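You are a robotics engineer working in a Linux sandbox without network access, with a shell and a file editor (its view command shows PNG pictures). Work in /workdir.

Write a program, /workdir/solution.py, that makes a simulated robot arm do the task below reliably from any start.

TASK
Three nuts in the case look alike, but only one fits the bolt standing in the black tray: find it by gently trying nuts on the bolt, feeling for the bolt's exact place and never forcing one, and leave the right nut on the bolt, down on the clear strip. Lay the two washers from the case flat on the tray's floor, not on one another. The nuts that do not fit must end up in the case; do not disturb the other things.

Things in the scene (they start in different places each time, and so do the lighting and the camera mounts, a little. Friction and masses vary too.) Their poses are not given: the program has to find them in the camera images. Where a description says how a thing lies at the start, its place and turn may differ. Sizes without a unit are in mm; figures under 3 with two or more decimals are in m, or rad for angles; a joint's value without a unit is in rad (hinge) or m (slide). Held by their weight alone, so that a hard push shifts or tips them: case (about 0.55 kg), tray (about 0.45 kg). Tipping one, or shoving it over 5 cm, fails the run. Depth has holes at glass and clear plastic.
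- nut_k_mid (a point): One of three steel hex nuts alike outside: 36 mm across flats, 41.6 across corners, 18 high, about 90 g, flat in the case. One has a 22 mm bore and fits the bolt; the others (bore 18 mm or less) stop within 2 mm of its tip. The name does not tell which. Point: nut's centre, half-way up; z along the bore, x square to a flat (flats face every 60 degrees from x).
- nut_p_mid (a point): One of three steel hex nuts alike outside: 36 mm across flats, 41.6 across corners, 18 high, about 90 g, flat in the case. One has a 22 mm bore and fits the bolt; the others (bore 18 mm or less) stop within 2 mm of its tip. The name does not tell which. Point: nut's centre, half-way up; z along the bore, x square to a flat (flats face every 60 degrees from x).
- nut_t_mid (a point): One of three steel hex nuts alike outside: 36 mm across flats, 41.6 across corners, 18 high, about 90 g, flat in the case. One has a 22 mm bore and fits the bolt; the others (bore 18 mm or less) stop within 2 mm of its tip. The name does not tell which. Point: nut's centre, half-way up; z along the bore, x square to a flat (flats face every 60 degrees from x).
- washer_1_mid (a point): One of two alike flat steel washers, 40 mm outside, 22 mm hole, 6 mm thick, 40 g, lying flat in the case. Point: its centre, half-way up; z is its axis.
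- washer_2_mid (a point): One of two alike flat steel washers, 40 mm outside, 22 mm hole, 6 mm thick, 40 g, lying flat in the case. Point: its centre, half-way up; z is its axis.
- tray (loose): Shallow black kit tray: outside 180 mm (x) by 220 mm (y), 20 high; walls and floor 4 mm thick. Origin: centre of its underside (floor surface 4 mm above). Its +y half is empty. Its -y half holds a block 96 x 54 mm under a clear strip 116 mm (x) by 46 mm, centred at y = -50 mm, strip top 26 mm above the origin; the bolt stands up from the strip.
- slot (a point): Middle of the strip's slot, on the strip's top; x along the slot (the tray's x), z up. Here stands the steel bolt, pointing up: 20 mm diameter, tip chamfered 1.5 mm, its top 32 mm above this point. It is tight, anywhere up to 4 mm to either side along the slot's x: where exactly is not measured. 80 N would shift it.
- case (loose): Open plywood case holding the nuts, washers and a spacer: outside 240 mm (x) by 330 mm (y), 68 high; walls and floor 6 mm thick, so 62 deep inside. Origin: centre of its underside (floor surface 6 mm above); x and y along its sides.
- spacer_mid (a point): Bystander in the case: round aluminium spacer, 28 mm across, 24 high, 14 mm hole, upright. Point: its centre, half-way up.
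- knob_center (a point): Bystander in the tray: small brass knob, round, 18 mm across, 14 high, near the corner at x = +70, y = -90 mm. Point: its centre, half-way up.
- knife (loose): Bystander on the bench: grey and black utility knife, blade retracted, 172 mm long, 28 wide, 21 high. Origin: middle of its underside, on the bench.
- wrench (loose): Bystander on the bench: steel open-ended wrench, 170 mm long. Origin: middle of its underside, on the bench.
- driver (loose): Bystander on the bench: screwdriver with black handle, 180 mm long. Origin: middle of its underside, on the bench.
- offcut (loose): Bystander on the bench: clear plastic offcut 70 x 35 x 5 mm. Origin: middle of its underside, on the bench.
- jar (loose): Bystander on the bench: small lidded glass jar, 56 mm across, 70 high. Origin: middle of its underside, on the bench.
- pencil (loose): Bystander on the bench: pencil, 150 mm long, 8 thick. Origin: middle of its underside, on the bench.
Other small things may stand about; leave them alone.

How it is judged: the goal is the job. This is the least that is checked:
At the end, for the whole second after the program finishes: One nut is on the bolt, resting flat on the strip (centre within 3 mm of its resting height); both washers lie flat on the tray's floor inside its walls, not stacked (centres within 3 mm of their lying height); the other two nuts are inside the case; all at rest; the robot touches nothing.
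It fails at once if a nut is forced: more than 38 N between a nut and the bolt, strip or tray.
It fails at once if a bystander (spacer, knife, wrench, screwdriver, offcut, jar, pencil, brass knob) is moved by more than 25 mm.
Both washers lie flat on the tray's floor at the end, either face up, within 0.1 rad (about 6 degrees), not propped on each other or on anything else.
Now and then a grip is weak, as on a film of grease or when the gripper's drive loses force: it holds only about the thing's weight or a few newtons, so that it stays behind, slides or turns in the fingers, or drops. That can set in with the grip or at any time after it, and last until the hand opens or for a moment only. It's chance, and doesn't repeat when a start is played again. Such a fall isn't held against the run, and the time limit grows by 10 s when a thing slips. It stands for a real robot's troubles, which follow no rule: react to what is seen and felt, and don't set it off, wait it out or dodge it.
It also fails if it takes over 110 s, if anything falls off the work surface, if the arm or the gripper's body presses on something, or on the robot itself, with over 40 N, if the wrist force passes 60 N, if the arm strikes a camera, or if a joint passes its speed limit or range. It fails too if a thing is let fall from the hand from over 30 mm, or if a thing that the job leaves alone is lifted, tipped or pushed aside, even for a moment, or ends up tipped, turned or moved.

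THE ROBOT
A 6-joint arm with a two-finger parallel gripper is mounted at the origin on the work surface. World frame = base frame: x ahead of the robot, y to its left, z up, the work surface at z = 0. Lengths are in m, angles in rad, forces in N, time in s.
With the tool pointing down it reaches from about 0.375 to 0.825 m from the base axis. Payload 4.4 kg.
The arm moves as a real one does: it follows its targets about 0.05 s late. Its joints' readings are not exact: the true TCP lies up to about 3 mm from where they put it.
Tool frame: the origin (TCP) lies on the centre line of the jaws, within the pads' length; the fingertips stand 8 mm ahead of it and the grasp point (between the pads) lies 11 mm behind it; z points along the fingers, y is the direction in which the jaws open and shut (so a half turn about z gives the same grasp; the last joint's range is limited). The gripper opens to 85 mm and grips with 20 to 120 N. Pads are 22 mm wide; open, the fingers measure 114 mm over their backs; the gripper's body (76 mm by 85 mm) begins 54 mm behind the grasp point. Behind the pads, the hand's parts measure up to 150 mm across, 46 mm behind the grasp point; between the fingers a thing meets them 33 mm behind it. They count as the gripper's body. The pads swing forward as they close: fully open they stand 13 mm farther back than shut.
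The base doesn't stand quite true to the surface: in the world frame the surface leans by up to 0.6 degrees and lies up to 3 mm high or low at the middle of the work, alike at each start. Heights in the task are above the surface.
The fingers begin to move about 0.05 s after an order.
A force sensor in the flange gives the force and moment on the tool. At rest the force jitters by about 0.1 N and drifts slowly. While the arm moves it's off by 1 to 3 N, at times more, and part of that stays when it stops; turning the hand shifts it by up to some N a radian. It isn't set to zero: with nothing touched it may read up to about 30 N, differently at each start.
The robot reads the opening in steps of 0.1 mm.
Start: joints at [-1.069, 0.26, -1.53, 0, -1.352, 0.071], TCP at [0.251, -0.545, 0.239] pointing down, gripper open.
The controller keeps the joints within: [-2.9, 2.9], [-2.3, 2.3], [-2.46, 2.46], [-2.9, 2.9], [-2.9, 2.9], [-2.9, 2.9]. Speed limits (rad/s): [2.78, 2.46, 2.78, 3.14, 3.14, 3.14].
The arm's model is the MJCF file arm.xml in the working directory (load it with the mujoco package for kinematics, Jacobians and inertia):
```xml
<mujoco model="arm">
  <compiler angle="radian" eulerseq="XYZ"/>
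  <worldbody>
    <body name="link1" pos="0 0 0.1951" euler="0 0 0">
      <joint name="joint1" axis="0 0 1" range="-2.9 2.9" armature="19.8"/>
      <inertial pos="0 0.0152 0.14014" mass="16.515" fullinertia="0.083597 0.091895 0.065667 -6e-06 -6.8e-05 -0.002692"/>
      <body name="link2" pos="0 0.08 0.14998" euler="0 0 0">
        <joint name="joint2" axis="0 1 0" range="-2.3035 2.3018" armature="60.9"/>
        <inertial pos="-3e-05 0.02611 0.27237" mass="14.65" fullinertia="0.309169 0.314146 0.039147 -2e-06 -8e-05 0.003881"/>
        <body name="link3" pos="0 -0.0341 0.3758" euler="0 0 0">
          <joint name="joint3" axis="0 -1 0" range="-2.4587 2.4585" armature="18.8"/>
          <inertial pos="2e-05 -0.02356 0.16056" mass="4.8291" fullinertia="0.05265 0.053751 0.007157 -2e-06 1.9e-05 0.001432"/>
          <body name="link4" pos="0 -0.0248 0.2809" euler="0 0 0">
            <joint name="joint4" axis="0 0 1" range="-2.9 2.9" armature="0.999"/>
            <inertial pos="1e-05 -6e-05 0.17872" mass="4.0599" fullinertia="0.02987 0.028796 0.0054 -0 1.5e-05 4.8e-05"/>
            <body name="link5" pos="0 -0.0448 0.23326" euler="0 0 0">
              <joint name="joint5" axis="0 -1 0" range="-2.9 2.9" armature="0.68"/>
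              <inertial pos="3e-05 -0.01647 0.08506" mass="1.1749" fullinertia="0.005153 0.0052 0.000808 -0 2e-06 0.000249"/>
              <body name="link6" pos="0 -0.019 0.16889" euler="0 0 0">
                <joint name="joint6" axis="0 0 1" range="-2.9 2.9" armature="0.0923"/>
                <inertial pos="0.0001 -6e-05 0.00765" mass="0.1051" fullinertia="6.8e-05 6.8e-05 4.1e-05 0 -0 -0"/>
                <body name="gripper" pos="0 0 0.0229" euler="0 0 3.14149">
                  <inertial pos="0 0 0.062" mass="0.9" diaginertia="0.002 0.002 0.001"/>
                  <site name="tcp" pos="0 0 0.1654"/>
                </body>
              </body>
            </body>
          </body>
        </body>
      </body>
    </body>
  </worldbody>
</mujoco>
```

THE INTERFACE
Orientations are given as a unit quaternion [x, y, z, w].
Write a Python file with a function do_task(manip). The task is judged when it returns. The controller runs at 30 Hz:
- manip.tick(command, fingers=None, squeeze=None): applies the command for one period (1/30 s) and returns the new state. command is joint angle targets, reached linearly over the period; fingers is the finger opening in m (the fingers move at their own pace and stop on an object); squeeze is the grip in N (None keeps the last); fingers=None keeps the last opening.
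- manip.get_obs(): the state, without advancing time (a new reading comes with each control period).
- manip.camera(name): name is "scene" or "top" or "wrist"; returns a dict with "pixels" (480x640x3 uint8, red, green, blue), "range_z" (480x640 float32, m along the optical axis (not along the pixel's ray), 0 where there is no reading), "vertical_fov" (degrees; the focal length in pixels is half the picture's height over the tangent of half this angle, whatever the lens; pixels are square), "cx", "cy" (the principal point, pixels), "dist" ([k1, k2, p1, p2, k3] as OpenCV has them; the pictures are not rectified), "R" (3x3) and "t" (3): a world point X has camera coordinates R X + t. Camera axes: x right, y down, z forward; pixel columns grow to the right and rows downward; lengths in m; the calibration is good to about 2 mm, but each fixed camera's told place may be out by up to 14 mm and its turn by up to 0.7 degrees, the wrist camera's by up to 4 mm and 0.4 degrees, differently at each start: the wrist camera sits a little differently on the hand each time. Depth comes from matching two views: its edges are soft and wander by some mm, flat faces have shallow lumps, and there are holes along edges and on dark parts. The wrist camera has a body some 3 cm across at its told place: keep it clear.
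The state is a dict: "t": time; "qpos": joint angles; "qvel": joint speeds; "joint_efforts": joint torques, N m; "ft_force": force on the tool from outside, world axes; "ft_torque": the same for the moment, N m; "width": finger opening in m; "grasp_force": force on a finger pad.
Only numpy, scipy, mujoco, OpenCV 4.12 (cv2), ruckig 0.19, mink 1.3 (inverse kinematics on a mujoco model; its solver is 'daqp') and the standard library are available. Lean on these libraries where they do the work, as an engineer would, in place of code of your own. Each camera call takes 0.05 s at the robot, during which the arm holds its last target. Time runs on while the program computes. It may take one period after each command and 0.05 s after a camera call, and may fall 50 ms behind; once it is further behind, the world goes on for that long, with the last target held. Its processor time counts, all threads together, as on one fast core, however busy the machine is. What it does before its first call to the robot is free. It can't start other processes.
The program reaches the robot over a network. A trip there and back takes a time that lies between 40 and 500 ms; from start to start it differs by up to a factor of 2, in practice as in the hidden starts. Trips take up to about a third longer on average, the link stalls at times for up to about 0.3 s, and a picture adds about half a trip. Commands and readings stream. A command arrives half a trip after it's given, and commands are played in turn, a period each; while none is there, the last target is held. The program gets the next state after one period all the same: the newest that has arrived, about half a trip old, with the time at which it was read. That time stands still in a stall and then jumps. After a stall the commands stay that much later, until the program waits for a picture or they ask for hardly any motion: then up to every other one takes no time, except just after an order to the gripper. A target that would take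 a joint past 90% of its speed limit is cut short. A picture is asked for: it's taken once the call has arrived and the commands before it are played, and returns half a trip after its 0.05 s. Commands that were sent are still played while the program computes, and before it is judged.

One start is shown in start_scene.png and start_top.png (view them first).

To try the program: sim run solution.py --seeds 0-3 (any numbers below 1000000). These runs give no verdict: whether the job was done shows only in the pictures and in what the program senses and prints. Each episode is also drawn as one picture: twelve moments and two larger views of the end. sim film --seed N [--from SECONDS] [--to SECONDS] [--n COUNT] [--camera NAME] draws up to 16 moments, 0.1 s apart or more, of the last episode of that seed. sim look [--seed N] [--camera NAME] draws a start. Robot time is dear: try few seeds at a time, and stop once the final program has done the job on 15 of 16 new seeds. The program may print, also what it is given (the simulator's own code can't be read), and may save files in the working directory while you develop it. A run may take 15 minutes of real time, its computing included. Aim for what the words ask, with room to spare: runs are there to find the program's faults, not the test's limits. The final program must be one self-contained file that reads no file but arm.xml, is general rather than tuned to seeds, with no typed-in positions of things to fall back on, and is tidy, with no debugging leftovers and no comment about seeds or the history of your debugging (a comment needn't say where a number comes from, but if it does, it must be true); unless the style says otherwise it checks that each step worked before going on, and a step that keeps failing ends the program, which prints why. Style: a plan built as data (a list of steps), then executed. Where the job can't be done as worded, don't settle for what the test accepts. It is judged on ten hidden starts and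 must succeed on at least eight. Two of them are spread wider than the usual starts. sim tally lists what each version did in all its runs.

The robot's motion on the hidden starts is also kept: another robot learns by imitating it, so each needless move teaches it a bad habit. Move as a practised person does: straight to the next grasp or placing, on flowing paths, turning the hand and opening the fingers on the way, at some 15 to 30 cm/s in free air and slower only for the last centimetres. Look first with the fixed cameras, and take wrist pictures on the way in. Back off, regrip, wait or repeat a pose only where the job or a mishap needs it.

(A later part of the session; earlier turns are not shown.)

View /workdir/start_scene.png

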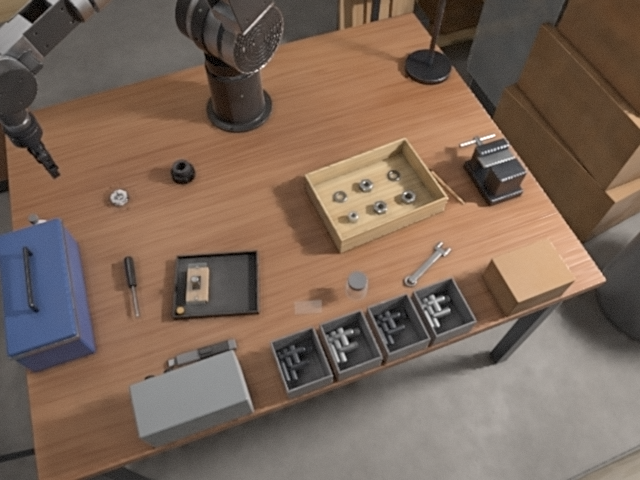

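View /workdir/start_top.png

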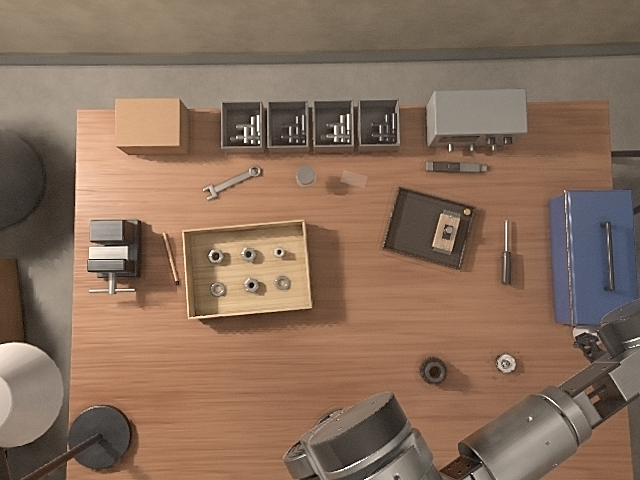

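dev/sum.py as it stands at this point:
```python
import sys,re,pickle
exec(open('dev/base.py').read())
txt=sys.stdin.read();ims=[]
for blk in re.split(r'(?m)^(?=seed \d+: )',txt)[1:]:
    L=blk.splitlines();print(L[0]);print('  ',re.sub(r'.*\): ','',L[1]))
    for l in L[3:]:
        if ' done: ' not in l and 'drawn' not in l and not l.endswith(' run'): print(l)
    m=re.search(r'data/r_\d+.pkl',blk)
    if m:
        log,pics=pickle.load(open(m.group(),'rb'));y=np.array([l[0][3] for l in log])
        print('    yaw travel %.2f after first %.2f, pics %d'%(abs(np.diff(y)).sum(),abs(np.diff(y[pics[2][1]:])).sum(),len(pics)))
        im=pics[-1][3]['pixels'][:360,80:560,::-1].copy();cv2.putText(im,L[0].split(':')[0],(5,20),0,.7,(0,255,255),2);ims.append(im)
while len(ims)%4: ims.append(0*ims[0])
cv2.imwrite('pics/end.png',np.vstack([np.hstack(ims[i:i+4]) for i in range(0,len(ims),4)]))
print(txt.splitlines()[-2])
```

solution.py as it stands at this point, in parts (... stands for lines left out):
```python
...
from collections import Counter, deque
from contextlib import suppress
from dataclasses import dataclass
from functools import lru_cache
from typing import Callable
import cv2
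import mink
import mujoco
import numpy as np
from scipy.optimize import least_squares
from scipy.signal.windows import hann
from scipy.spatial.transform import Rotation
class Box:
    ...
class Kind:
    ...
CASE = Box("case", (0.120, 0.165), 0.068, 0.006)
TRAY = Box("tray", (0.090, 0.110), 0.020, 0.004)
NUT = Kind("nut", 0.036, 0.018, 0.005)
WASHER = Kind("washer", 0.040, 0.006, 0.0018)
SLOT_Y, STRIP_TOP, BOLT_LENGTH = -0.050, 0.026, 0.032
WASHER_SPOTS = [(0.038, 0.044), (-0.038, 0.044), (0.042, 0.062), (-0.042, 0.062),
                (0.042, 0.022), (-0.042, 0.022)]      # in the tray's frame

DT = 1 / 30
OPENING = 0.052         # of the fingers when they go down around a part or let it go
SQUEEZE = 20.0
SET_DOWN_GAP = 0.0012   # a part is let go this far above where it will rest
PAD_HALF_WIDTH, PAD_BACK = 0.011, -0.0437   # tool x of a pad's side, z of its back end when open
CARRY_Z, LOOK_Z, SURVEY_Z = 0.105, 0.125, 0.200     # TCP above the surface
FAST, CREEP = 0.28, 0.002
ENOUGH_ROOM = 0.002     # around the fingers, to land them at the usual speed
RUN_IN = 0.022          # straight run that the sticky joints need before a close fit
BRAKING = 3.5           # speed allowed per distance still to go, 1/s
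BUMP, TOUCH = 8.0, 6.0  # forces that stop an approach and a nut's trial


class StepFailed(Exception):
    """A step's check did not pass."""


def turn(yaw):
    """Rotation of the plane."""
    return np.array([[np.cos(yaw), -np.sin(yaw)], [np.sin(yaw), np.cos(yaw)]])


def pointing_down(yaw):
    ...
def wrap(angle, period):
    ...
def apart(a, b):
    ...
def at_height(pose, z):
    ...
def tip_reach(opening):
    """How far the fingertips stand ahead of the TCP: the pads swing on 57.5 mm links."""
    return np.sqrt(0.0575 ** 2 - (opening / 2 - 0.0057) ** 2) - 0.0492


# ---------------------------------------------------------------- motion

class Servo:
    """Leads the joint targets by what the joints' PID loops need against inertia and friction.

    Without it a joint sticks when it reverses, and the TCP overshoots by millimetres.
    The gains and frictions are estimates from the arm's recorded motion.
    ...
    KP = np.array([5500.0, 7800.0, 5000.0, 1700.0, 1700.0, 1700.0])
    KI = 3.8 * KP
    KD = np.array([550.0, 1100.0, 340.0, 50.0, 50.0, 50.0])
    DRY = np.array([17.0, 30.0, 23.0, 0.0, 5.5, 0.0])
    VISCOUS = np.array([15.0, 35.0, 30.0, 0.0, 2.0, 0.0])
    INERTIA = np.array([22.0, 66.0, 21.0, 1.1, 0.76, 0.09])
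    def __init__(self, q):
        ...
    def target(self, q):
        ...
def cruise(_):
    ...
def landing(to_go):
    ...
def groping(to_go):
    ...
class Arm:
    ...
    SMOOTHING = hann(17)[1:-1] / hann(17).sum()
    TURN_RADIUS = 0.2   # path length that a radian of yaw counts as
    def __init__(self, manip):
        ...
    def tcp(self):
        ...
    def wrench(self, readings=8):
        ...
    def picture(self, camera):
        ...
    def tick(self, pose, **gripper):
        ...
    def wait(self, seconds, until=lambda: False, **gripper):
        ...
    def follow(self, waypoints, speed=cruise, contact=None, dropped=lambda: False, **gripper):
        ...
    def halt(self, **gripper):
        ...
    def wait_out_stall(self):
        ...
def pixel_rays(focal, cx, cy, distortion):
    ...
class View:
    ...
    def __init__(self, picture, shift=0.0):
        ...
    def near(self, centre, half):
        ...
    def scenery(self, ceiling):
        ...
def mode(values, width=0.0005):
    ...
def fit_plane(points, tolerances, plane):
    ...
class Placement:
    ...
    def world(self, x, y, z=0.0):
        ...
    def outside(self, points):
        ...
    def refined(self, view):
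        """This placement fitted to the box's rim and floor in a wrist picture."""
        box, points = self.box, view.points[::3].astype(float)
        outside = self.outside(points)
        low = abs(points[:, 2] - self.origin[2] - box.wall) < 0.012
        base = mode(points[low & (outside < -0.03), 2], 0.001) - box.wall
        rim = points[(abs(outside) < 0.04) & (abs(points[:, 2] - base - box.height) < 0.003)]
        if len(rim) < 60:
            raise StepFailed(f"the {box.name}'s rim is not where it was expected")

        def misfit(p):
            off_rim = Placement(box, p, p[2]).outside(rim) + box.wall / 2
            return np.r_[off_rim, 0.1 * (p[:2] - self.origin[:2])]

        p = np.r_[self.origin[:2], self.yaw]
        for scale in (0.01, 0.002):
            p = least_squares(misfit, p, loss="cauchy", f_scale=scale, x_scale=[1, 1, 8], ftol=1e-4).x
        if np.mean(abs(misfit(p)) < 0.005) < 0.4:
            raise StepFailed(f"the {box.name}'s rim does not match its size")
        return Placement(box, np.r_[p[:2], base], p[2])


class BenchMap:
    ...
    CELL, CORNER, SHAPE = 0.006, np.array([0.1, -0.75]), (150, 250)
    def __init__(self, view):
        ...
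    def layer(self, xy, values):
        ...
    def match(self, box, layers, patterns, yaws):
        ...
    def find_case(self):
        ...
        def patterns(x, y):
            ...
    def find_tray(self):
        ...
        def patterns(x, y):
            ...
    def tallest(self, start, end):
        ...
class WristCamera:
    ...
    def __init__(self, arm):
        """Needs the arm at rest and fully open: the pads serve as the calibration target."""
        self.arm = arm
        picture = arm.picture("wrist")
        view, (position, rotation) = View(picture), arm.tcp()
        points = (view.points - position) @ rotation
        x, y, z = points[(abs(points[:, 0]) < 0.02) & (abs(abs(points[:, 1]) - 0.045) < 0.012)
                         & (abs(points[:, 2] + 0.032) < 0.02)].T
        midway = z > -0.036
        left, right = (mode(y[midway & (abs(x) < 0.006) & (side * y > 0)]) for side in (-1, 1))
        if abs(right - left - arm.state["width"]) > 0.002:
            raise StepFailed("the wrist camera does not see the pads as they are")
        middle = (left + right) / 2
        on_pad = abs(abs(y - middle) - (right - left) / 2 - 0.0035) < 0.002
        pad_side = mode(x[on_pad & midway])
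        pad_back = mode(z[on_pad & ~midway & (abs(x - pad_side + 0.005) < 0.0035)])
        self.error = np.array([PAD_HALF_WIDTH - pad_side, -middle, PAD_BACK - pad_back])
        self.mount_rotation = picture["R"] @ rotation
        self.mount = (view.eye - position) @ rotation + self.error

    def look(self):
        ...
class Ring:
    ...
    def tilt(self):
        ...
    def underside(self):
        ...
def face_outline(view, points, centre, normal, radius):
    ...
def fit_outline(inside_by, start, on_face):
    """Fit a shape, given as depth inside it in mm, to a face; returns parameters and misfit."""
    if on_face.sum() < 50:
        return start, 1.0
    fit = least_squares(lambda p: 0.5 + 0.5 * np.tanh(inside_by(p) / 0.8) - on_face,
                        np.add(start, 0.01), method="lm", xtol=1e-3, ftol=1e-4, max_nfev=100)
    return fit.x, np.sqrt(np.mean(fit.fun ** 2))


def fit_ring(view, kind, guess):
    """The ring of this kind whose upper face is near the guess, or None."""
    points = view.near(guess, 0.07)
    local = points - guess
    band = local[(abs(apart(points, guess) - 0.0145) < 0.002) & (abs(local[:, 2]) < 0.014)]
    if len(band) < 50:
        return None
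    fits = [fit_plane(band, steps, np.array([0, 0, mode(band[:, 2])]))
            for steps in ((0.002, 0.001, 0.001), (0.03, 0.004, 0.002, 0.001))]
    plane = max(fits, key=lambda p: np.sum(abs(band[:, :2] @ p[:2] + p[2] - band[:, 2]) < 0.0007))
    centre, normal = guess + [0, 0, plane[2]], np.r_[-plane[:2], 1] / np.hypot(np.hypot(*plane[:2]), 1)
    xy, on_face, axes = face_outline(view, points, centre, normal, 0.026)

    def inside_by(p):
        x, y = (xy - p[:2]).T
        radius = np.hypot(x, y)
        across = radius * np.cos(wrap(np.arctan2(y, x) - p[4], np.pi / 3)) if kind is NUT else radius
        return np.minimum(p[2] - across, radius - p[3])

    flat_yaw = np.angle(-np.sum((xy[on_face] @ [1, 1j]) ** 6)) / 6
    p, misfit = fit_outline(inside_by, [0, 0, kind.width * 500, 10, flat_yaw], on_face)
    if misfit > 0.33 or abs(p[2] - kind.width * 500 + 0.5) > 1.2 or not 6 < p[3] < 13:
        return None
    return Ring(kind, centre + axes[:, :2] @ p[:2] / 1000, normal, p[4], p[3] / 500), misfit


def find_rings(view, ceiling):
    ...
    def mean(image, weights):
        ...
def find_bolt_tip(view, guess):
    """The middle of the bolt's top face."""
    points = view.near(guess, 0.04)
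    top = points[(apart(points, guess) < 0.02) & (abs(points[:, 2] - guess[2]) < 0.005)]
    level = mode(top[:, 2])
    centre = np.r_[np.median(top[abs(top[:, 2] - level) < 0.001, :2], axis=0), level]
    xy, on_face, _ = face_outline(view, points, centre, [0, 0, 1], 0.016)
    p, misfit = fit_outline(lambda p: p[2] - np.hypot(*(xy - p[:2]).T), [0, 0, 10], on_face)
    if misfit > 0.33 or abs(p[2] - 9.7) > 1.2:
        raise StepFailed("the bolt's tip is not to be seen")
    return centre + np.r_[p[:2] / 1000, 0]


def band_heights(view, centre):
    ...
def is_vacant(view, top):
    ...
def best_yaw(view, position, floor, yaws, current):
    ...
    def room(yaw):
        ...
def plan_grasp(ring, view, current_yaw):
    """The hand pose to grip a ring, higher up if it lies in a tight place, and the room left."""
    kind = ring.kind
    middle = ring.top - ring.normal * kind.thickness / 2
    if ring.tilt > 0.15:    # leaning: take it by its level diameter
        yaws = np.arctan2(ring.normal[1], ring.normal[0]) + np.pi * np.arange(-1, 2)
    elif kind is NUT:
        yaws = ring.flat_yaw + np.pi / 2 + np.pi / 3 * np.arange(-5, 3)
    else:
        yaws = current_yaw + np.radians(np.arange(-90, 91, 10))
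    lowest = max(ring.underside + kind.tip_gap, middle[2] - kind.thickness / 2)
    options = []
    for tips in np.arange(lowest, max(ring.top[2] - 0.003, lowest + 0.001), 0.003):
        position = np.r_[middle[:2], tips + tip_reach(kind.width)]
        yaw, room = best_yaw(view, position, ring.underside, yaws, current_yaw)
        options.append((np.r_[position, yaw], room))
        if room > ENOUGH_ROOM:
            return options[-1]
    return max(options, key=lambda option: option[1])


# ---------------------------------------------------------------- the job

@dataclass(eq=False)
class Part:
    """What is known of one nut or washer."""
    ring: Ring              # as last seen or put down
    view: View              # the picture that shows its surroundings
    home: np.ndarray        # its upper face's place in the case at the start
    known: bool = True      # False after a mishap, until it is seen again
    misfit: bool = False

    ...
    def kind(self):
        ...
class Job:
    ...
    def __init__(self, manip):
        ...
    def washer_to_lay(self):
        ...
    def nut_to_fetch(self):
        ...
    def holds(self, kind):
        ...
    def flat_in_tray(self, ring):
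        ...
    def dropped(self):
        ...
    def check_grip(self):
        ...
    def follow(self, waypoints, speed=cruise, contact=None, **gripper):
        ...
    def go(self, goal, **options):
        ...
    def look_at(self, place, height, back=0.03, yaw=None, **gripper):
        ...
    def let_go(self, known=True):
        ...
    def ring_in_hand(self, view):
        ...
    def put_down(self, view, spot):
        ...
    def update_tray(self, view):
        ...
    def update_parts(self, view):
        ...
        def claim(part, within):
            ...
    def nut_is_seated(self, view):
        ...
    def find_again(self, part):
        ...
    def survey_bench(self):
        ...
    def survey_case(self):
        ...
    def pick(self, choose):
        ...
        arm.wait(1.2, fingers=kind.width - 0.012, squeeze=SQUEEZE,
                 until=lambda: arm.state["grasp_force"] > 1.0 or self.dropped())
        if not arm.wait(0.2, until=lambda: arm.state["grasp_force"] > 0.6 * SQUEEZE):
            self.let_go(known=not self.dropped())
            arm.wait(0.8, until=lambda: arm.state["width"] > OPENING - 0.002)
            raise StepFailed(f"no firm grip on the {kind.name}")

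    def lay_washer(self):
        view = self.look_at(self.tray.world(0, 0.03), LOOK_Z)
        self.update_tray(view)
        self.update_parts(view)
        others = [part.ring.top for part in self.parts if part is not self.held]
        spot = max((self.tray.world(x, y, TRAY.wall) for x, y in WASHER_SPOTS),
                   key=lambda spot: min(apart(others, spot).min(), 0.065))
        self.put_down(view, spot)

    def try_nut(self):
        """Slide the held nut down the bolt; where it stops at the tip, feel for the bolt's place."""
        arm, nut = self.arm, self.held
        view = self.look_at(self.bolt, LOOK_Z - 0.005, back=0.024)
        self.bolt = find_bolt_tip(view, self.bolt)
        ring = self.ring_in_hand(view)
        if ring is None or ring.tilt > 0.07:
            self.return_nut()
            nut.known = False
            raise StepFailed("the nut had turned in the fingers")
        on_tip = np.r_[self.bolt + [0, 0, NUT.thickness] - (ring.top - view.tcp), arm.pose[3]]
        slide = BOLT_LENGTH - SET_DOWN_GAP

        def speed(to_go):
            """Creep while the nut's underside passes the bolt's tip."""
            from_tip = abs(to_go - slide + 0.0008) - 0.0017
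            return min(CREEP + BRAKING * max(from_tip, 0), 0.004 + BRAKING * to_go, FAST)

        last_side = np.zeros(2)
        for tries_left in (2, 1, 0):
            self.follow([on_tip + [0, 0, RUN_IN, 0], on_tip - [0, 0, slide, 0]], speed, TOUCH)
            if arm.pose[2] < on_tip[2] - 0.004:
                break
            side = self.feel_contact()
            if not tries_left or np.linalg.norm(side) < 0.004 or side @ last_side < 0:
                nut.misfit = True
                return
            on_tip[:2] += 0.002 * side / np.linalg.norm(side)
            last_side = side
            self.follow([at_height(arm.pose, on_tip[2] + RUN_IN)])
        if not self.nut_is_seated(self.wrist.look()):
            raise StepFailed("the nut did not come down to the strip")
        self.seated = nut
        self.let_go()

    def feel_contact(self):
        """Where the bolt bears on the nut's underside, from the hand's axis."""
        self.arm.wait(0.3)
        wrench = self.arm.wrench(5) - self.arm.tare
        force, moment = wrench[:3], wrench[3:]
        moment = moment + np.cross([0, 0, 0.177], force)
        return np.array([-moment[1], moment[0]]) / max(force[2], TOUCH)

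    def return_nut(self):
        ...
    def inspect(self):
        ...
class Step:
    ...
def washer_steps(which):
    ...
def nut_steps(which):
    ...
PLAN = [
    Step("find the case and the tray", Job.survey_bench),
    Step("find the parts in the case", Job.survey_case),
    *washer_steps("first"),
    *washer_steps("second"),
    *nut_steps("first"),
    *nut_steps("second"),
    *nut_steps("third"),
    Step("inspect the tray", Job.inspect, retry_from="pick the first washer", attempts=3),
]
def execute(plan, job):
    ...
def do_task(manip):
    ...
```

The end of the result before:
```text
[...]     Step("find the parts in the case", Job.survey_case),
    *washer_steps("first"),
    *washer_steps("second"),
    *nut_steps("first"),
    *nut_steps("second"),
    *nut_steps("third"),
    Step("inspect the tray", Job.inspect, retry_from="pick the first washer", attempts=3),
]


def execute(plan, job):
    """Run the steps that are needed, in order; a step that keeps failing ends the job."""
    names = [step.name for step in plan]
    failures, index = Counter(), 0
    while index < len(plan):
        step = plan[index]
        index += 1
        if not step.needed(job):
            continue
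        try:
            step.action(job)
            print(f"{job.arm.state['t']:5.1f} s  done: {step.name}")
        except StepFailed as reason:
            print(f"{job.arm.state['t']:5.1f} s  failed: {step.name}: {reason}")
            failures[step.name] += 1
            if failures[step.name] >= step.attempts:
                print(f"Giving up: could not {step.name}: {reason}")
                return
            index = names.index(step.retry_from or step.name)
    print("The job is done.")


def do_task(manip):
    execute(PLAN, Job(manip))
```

```bash
cd /workdir; python - <<'E'
s=open('solution.py').read()
def rep(a,b):
    global s
    assert s.count(a)==1,a
    s=s.replace(a,b)
a=s.index("    def lay_washer");b=s.index("    def try_nut")
s=s[:a]+'''    def lay_washer(self):
        view = self.look_at(self.free_spot(), LOOK_Z, back=0.02)
        self.update_tray(view)
        self.update_parts(view)
        self.put_down(view, self.free_spot())

'''+s[b:]
rep('''    # Moving
''','''    def free_spot(self):
        """The first spot on the tray's floor that is well clear of other parts, else the clearest."""
        others = [part.ring.top for part in self.parts if part is not self.held]
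        return max((self.tray.world(x, y, TRAY.wall) for x, y in WASHER_SPOTS),
                   key=lambda spot: min(apart(others, spot).min(), 0.065))

    # Moving
''')
rep('''        moment = moment + np.cross([0, 0, 0.177], force)
        return np.array([-moment[1], moment[0]]) / max(force[2], TOUCH)
''','''        if force[2] < TOUCH / 2:
            raise StepFailed("the nut stopped without bearing on the bolt")
        moment = moment + np.cross([0, 0, FLANGE_TO_NUT], force)
        return np.array([-moment[1], moment[0]]) / force[2]
''')
rep('''            side = self.feel_contact()
''','''            # Borne in the middle, or now on the other side: it is over the bolt and too narrow.
            side = self.feel_contact()
''')
a=s.index("DT = 1 / 30");b=s.index("class StepFailed")
s=s[:a]+'''DT = 1 / 30
OPENING = 0.052         # of the fingers when they go down around a part or let it go
SQUEEZE = 20.0
PAD_SIDE = 0.011        # tool x of a pad's side face
PAD_BACK = -0.0437      # tool z of a pad's back end, with the fingers fully open
FLANGE_TO_NUT = 0.177   # from the force sensor to a held nut's underside

CARRY_Z, LOOK_Z, SURVEY_Z = 0.105, 0.125, 0.200     # TCP above the surface
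SET_DOWN_GAP = 0.0012   # a part is let go this far above where it will rest
ENOUGH_ROOM = 0.002     # around the fingers, to land them at the usual speed
RUN_IN = 0.022          # straight run that the sticky joints need before a close fit
FAST, CREEP = 0.28, 0.002
BRAKING = 3.5           # speed allowed per distance still to go, 1/s
BUMP, TOUCH = 8.0, 6.0  # forces that stop a landing and a nut's trial


'''+s[b:]
rep("PAD_HALF_WIDTH - pad_side","PAD_SIDE - pad_side")
rep('''ahead of the TCP: the pads swing on 57.5 mm links."""''','''ahead of the TCP: an arc from 8 mm shut to -5 mm open."""''')
rep("The gains and frictions are estimates from the arm's recorded motion.","The gains and frictions are rough estimates.")
rep('''"""The ring of this kind whose upper face is near the guess, or None."""''','''"""The ring of this kind whose upper face is near the guess and its misfit, or None."""''')
rep("    known: bool = True      # False after a mishap, until it is seen again","    known: bool = True      # whether `ring` can be trusted; if not, it is looked for")
rep("    misfit: bool = False\n","    misfit: bool = False    # a nut that was tried and stopped at the bolt's tip\n")
rep("    def misfit(p):\n            off_rim","    def error(p):\n            off_rim")
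rep("least_squares(misfit, p,","least_squares(error, p,")
rep("abs(misfit(p))","abs(error(p))")
s=s.replace("returns parameters and misfit","returns parameters and RMS error").replace("guess and its misfit","guess and its fit's error").replace("p, misfit = fit_outline","p, error = fit_outline").replace("if misfit > 0.33","if error > 0.33").replace("p[3] / 500), misfit","p[3] / 500), error")
open('solution.py','w').write(s)
E
cat > dev/mont.py <<'E'
import sys,re,cv2,numpy as np
txt=open(sys.argv[1]).read();ims=[]
for seed,f in re.findall(r'seed (\d+) drawn, picture: (\S+)',txt):
    im=cv2.resize(cv2.imread(f)[675:],(960,360));cv2.putText(im,seed,(5,45),0,.9,(0,255,255),2);ims.append(im)
while len(ims)%2: ims.append(0*ims[0])
cv2.imwrite('pics/end.png',np.vstack([np.hstack(ims[i:i+2]) for i in range(0,len(ims),2)]))
E
sim run solution.py --seeds 100-107 > dev/f1.txt; grep -v -e ' done: ' -e drawn -e printed dev/f1.txt | sed 's/peaks.*): //'; python dev/mont.py dev/f1.txt
```

View /workdir/pics/end.png

```text
seed 100: ran (34.46 s, 0.69 s of it while the program computed)
  {'wrist_N': 14.94, 'joint_speed': 0.27}
    The job is done.
seed 101: ran (35.55 s, 0.77 s of it while the program computed)
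  {'wrist_N': 14.82, 'joint_speed': 0.29}
    The job is done.
seed 102: ran (34.38 s, 0.82 s of it while the program computed)
  {'wrist_N': 15.21, 'joint_speed': 0.27}
    The job is done.
seed 103: ran (39.94 s, 0.97 s of it while the program computed)
  {'wrist_N': 15.21, 'joint_speed': 0.26}
      6.7 s  failed: lay the first washer in the tray: the washer slipped from the fingers
    The job is done.
seed 104: ran (33.34 s, 0.72 s of it while the program computed)
  {'wrist_N': 20.43, 'joint_speed': 0.37}
    The job is done.
seed 105: ran (45.53 s, 0.93 s of it while the program computed)
  {'wrist_N': 15.4, 'joint_speed': 0.3}
      8.6 s  failed: lay the first washer in the tray: the washer slipped from the fingers
    The job is done.
seed 106: ran (34.83 s, 0.72 s of it while the program computed)
  {'wrist_N': 15.25, 'joint_speed': 0.2}
    The job is done.
seed 107: ran (33.0 s, 0.79 s of it while the program computed)
  {'wrist_N': 18.19, 'joint_speed': 0.27}
    The job is done.
8 run
```

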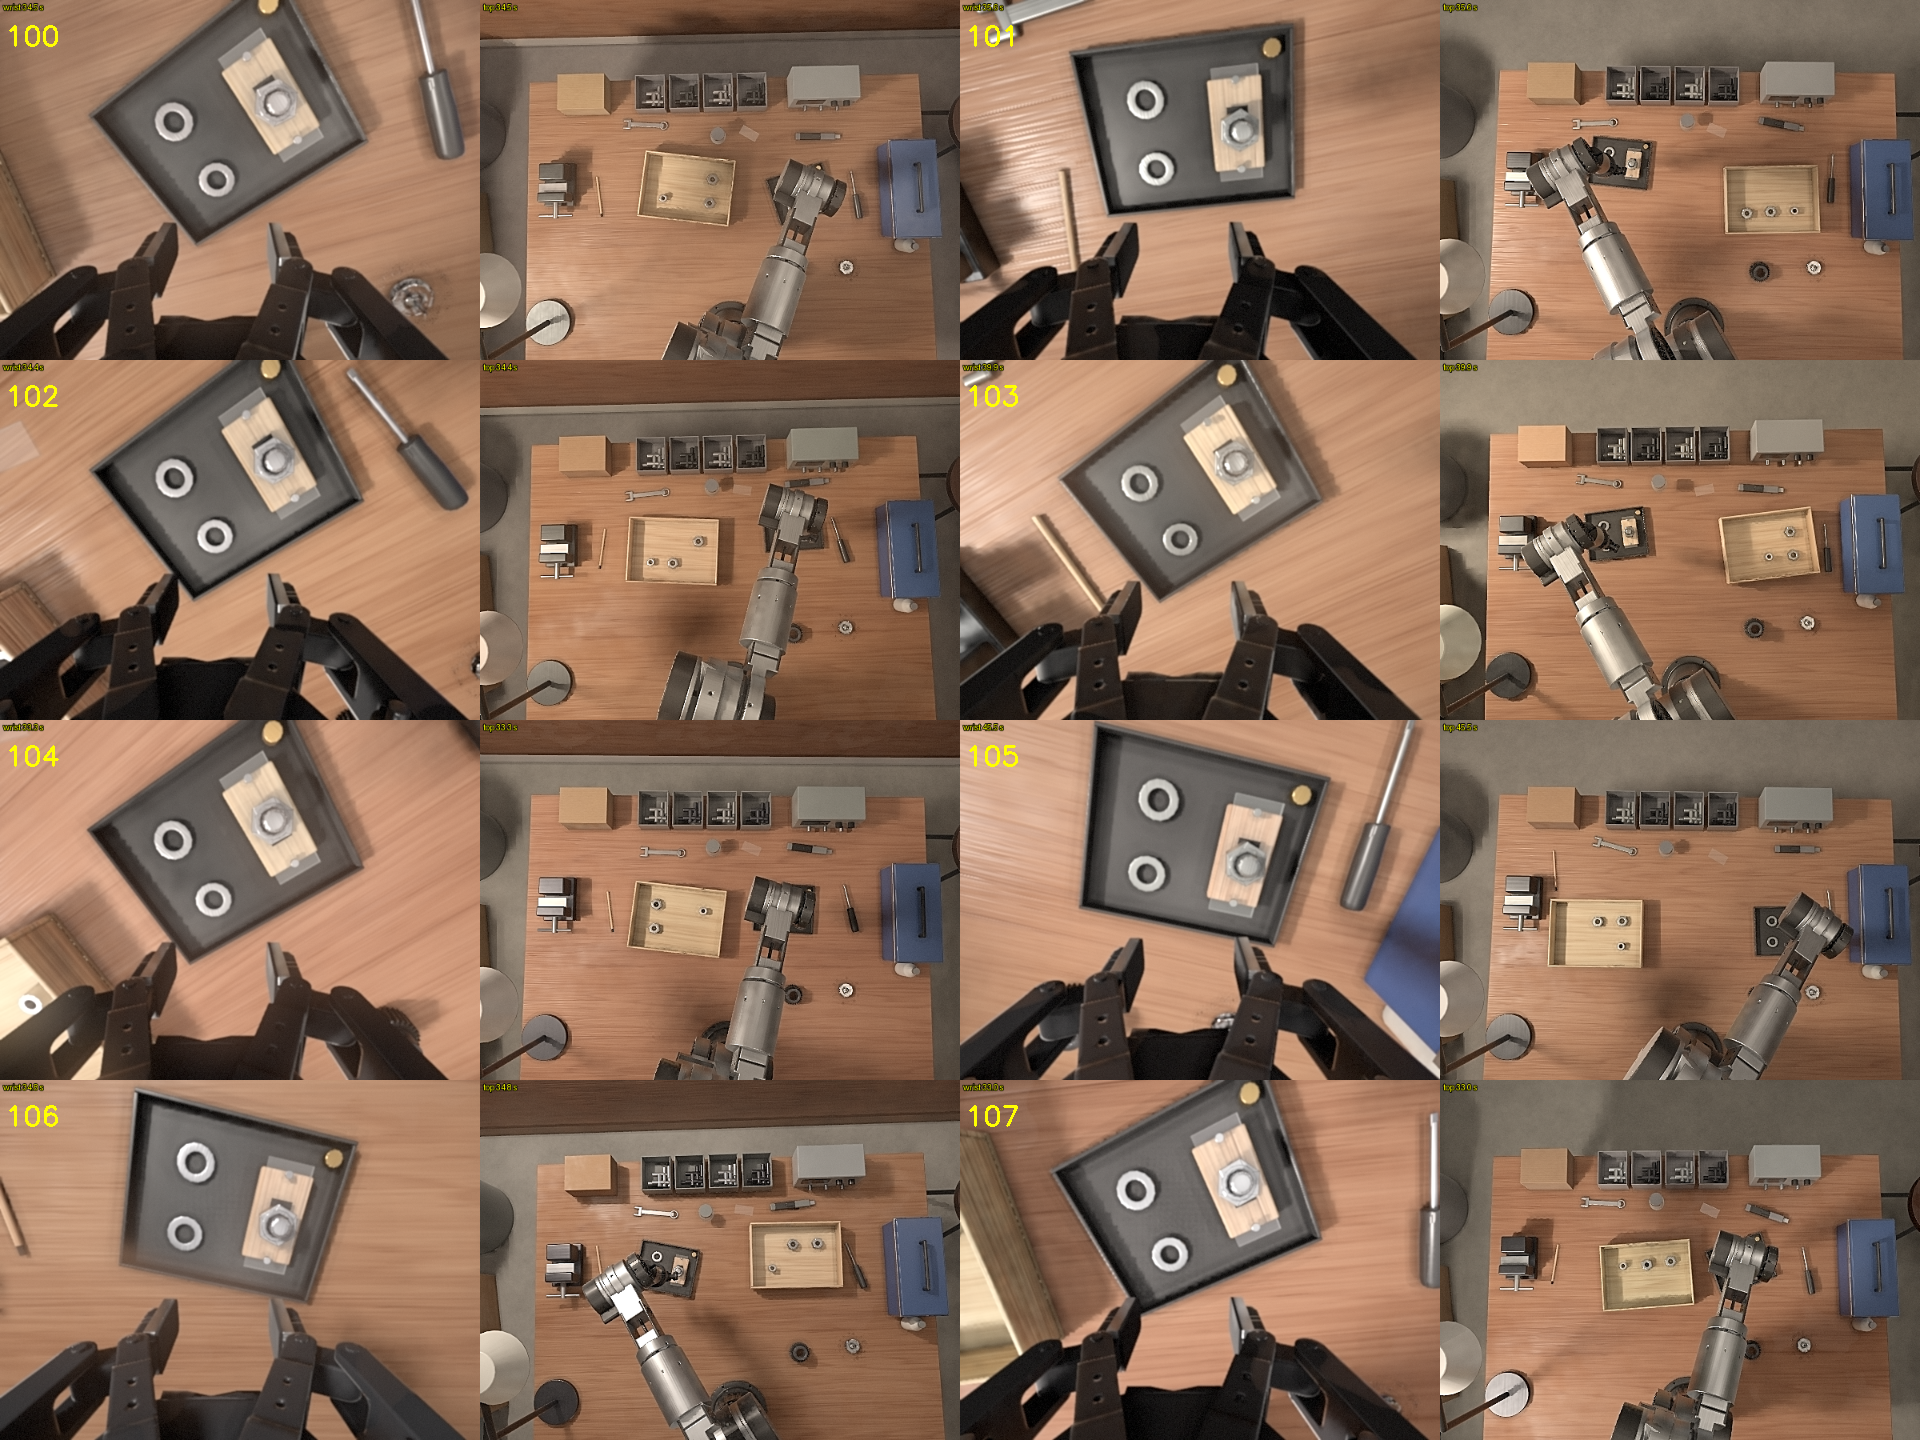

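```bash
cd /workdir; sim run solution.py --seeds 108-115 > dev/f2.txt; grep -v -e ' done: ' -e drawn -e printed dev/f2.txt | sed 's/peaks.*): //'; python dev/mont.py dev/f2.txt
```

View /workdir/pics/end.png

```text
seed 108: ran (35.59 s, 0.74 s of it while the program computed)
  {'wrist_N': 14.47, 'joint_speed': 0.27}
    The job is done.
seed 109: ran (40.28 s, 0.87 s of it while the program computed)
  {'wrist_N': 15.73, 'joint_speed': 0.27}
      7.2 s  failed: lay the first washer in the tray: the washer slipped from the fingers
    The job is done.
seed 110: ran (33.84 s, 0.74 s of it while the program computed)
  {'wrist_N': 15.21, 'joint_speed': 0.24}
    The job is done.
seed 111: ran (41.38 s, 0.94 s of it while the program computed)
  {'wrist_N': 14.41, 'joint_speed': 0.24}
      8.2 s  failed: lay the first washer in the tray: the washer slipped from the fingers
    The job is done.
seed 112: ran (32.46 s, 0.68 s of it while the program computed)
  {'wrist_N': 15.74, 'joint_speed': 0.35}
    The job is done.
seed 113: ran (31.79 s, 0.71 s of it while the program computed)
  {'wrist_N': 14.45, 'joint_speed': 0.25}
    The job is done.
seed 114: ran (32.56 s, 0.65 s of it while the program computed)
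  {'wrist_N': 15.06, 'joint_speed': 0.24}
    The job is done.
seed 115: ran (33.03 s, 0.79 s of it while the program computed)
  {'wrist_N': 14.81, 'joint_speed': 0.25}
    The job is done.
8 run
```

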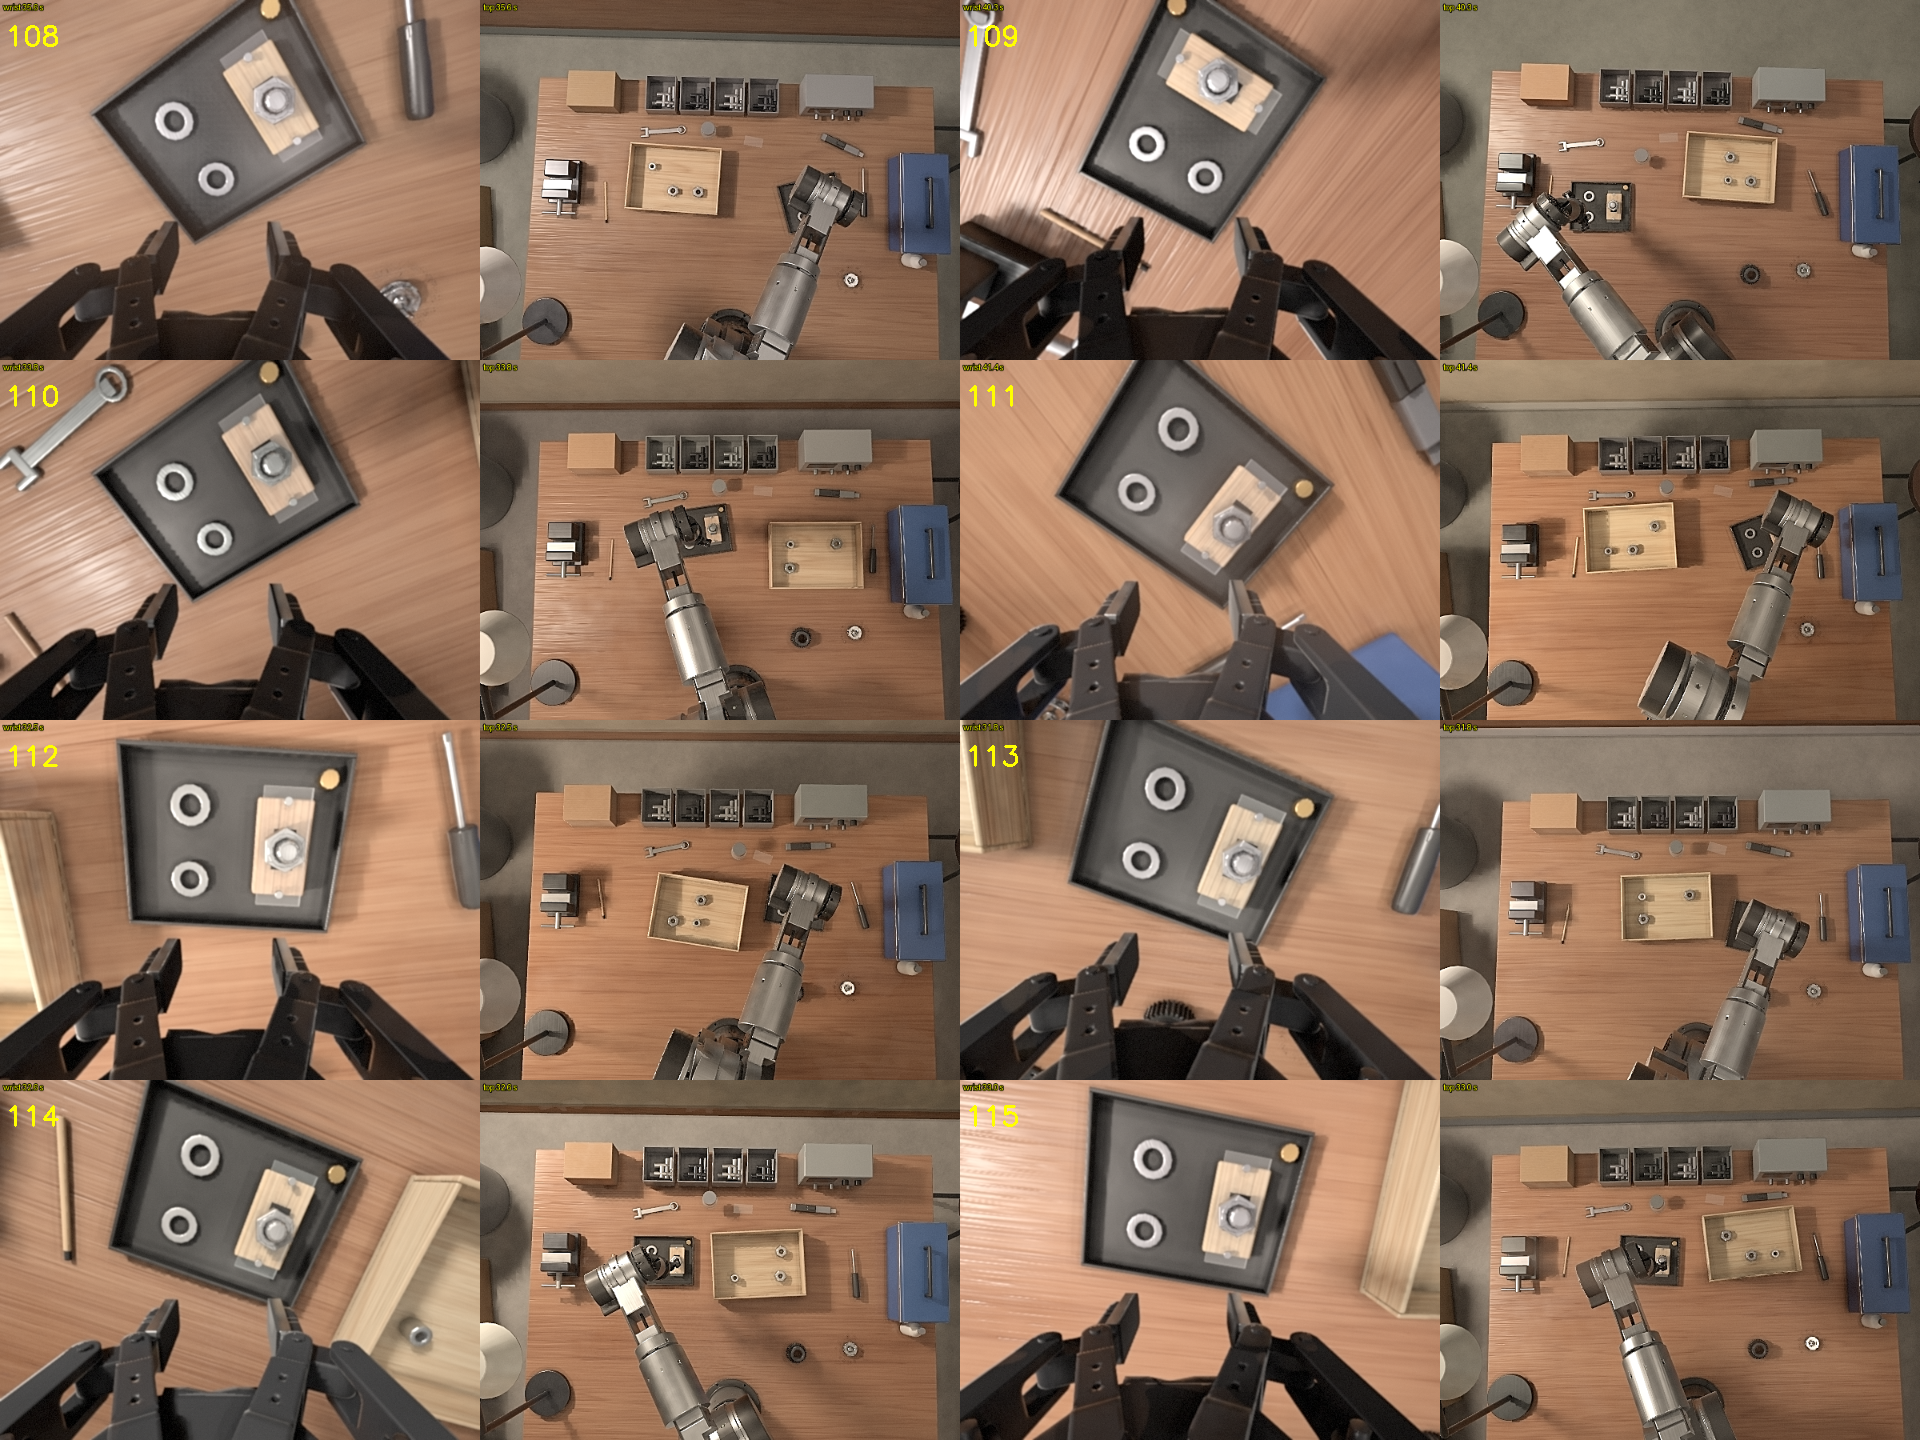

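```bash
cd /workdir; for p in "103 5.4 6.9" "105 7.3 8.8" "109 5.9 7.4" "111 6.9 8.4"; do set -- $p; sim film --seed $1 --from $2 --to $3 --n 4 --camera wrist; done | tee dev/parts.txt; python - <<'E'
import cv2,numpy as np,re
ims=[cv2.imread(f) for f in re.findall(r'picture: (\S+)',open('/workdir/dev/parts.txt').read())]
cv2.imwrite('/workdir/pics/w.png',np.vstack(ims))
E
sim tally | tail -25; sed -n 1,110p solution.py; grep -n -i -E "seed|debug|pickle|open\(" solution.py
```

View /workdir/pics/w.png

```text
picture: /workdir/pics/part_1_103.png
picture: /workdir/pics/part_2_105.png
picture: /workdir/pics/part_3_109.png
picture: /workdir/pics/part_4_111.png
versions 1-4: 6 runs
version 5, dev/probe3.py: 1 runs, on seeds 4; peak wrist force 2 N, highest fall 0 mm, largest shift of a thing to be left alone 0 mm
version 6, dev/probe4.py: 1 runs, on seeds 2; peak wrist force 16 N, highest fall 0 mm, largest shift of a thing to be left alone 2 mm
version 7, dev/probe4.py: 5 runs, on seeds 5-9; peak wrist force 13 N, highest fall 0 mm, largest shift of a thing to be left alone 0 mm
version 8, dev/full.py: 1 runs, on seeds 5; peak wrist force 16 N, highest fall 0 mm, largest shift of a thing to be left alone 0 mm
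version 9, dev/full.py: 8 runs, on seeds 6-13; peak wrist force 18 N, highest fall 0 mm, largest shift of a thing to be left alone 1 mm
version 10, dev/A.py: 1 runs, on seeds 14; peak wrist force 18 N, highest fall 0 mm, largest shift of a thing to be left alone 1 mm
version 11, dev/B.py: 2 runs, on seeds 15-16; peak wrist force 16 N, highest fall 0 mm, largest shift of a thing to be left alone 2 mm
version 12, dev/C.py: 1 runs, on seeds 7; peak wrist force 15 N, highest fall 3 mm, largest shift of a thing to be left alone 0 mm
version 13, dev/D.py: 1 runs, on seeds 13; peak wrist force 16 N, highest fall 0 mm, largest shift of a thing to be left alone 0 mm
version 14, dev/C.py: 1 runs, on seeds 7; peak wrist force 15 N, highest fall 2 mm, largest shift of a thing to be left alone 0 mm
version 15, dev/D.py: 1 runs, on seeds 13; peak wrist force 53 N, highest fall 2 mm, largest shift of a thing to be left alone 1 mm
version 16, solution.py as it stands: 16 runs, on seeds 100-115; peak wrist force 20 N, highest fall 0 mm, largest shift of a thing to be left alone 0 mm
"""Lay two washers in the tray, then find the nut that fits the bolt and seat it.

The job is the list PLAN at the end of the file; execute() runs it step by step.
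Units are m, rad, N and s. A hand pose is (x, y, z, yaw) of the TCP, pointing down.
"""
from collections import Counter, deque
from contextlib import suppress
from dataclasses import dataclass
from functools import lru_cache
from typing import Callable

import cv2
import mink
import mujoco
import numpy as np
from scipy.optimize import least_squares
from scipy.signal.windows import hann
from scipy.spatial.transform import Rotation


@dataclass(frozen=True)
class Box:
    """An open box: outer half sizes, height, and thickness of walls and floor."""
    name: str
    half: tuple
    height: float
    wall: float


@dataclass(frozen=True)
class Kind:
    """A ring-shaped part: width across the grip, thickness, and how to hold it."""
    name: str
    width: float
    thickness: float
    tip_gap: float      # fingertips above the part's underside


CASE = Box("case", (0.120, 0.165), 0.068, 0.006)
TRAY = Box("tray", (0.090, 0.110), 0.020, 0.004)
NUT = Kind("nut", 0.036, 0.018, 0.005)
WASHER = Kind("washer", 0.040, 0.006, 0.0018)
SLOT_Y, STRIP_TOP, BOLT_LENGTH = -0.050, 0.026, 0.032
WASHER_SPOTS = [(0.038, 0.044), (-0.038, 0.044), (0.042, 0.062), (-0.042, 0.062),
                (0.042, 0.022), (-0.042, 0.022)]      # in the tray's frame

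DT = 1 / 30
OPENING = 0.052         # of the fingers when they go down around a part or let it go
SQUEEZE = 20.0
PAD_SIDE = 0.011        # tool x of a pad's side face
PAD_BACK = -0.0437      # tool z of a pad's back end, with the fingers fully open
FLANGE_TO_NUT = 0.177   # from the force sensor to a held nut's underside

CARRY_Z, LOOK_Z, SURVEY_Z = 0.105, 0.125, 0.200     # TCP above the surface
SET_DOWN_GAP = 0.0012   # a part is let go this far above where it will rest
ENOUGH_ROOM = 0.002     # around the fingers, to land them at the usual speed
RUN_IN = 0.022          # straight run that the sticky joints need before a close fit
FAST, CREEP = 0.28, 0.002
BRAKING = 3.5           # speed allowed per distance still to go, 1/s
BUMP, TOUCH = 8.0, 6.0  # forces that stop a landing and a nut's trial


class StepFailed(Exception):
    """A step's check did not pass."""


def turn(yaw):
    """Rotation of the plane."""
    return np.array([[np.cos(yaw), -np.sin(yaw)], [np.sin(yaw), np.cos(yaw)]])


def pointing_down(yaw):
    """The tool's rotation matrix."""
    return Rotation.from_euler("ZX", [yaw, np.pi]).as_matrix()


def wrap(angle, period):
    return (angle + period / 2) % period - period / 2


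def apart(a, b):
    """Horizontal distance; a may be an array of points."""
    return np.linalg.norm(np.asarray(a)[..., :2] - np.asarray(b)[:2], axis=-1)


def at_height(pose, z):
    return np.array([pose[0], pose[1], z, pose[3]])


def tip_reach(opening):
    """How far the fingertips stand ahead of the TCP: an arc from 8 mm shut to -5 mm open."""
    return np.sqrt(0.0575 ** 2 - (opening / 2 - 0.0057) ** 2) - 0.0492


# ---------------------------------------------------------------- motion

class Servo:
    """Leads the joint targets by what the joints' PID loops need against inertia and friction.

    Without it a joint sticks when it reverses, and the TCP overshoots by millimetres.
    The gains and frictions are rough estimates.
    """
    KP = np.array([5500.0, 7800.0, 5000.0, 1700.0, 1700.0, 1700.0])
    KI = 3.8 * KP
    KD = np.array([550.0, 1100.0, 340.0, 50.0, 50.0, 50.0])
    DRY = np.array([17.0, 30.0, 23.0, 0.0, 5.5, 0.0])
    VISCOUS = np.array([15.0, 35.0, 30.0, 0.0, 2.0, 0.0])
    INERTIA = np.array([22.0, 66.0, 21.0, 1.1, 0.76, 0.09])

    def __init__(self, q):
```

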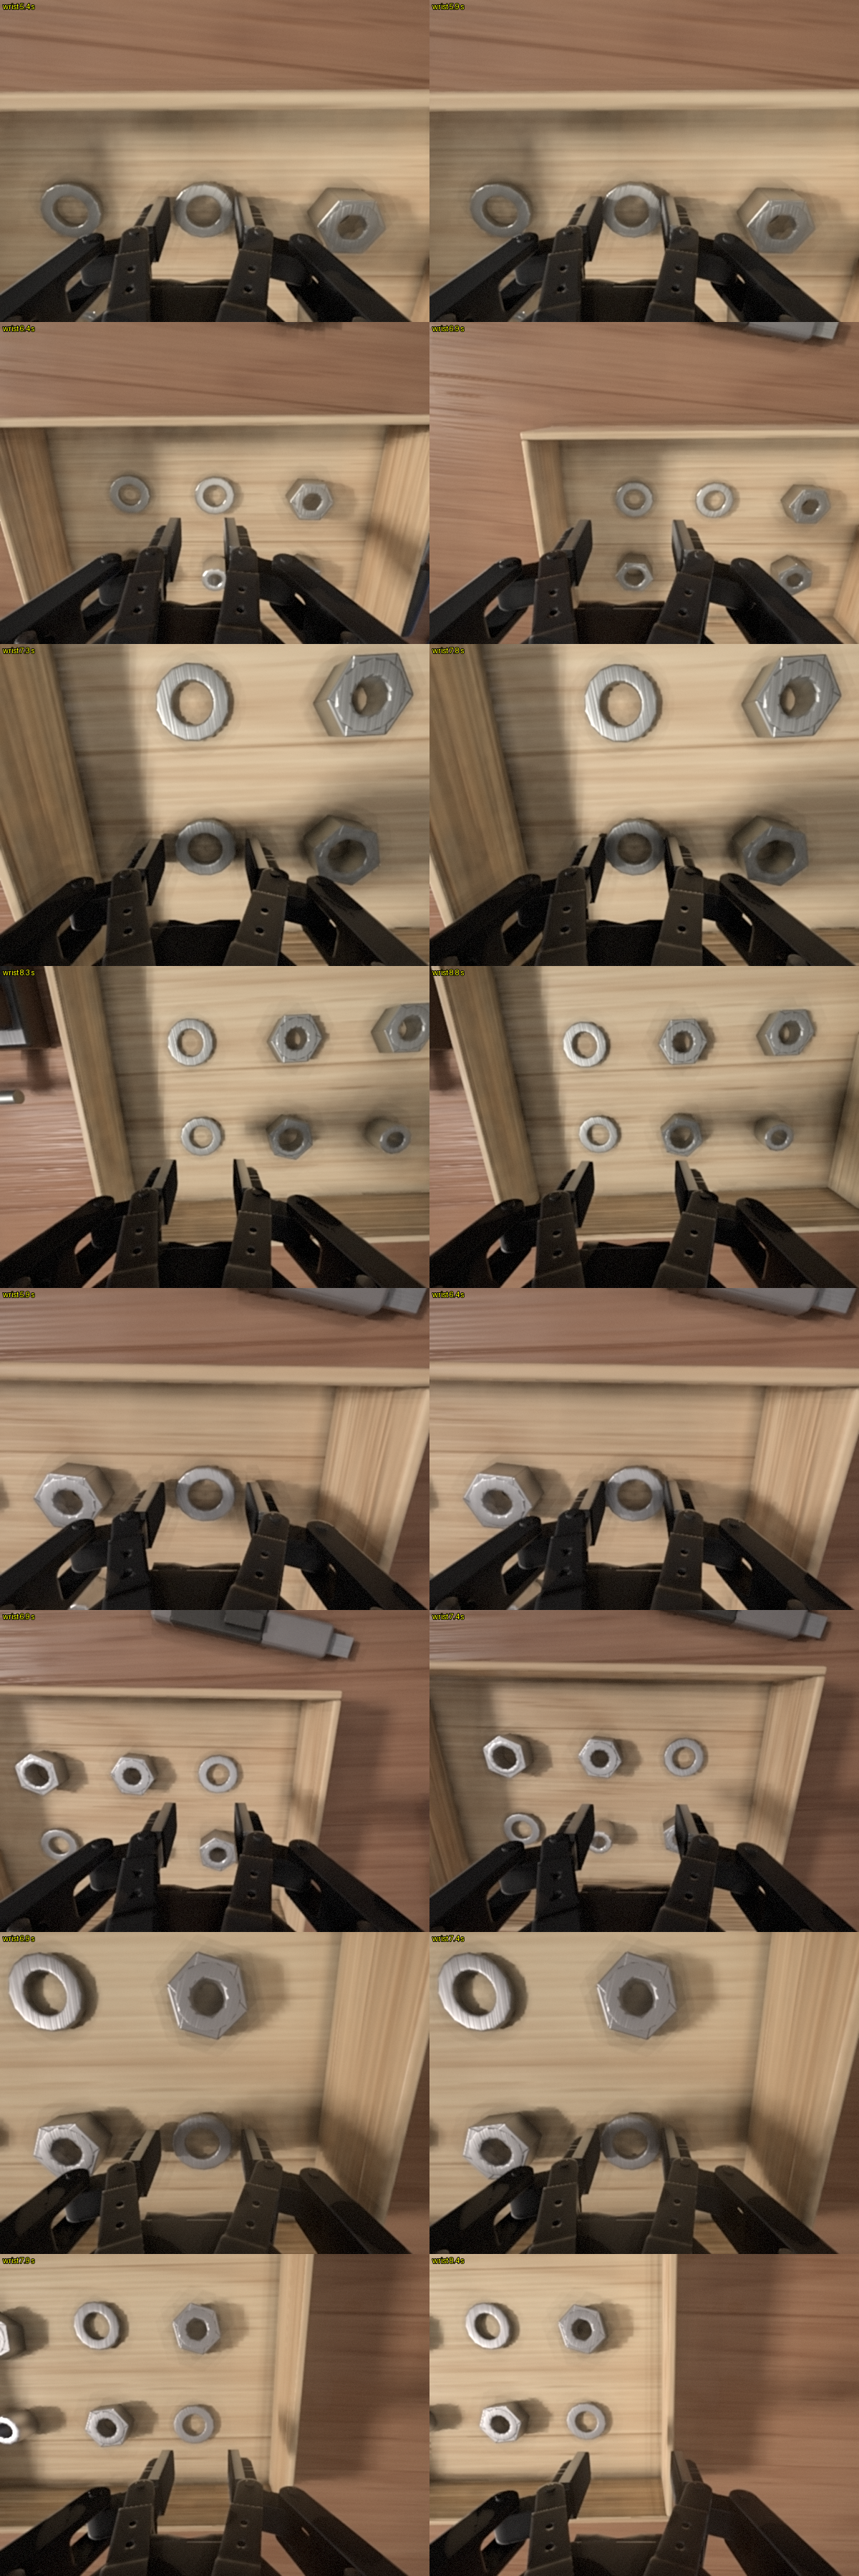

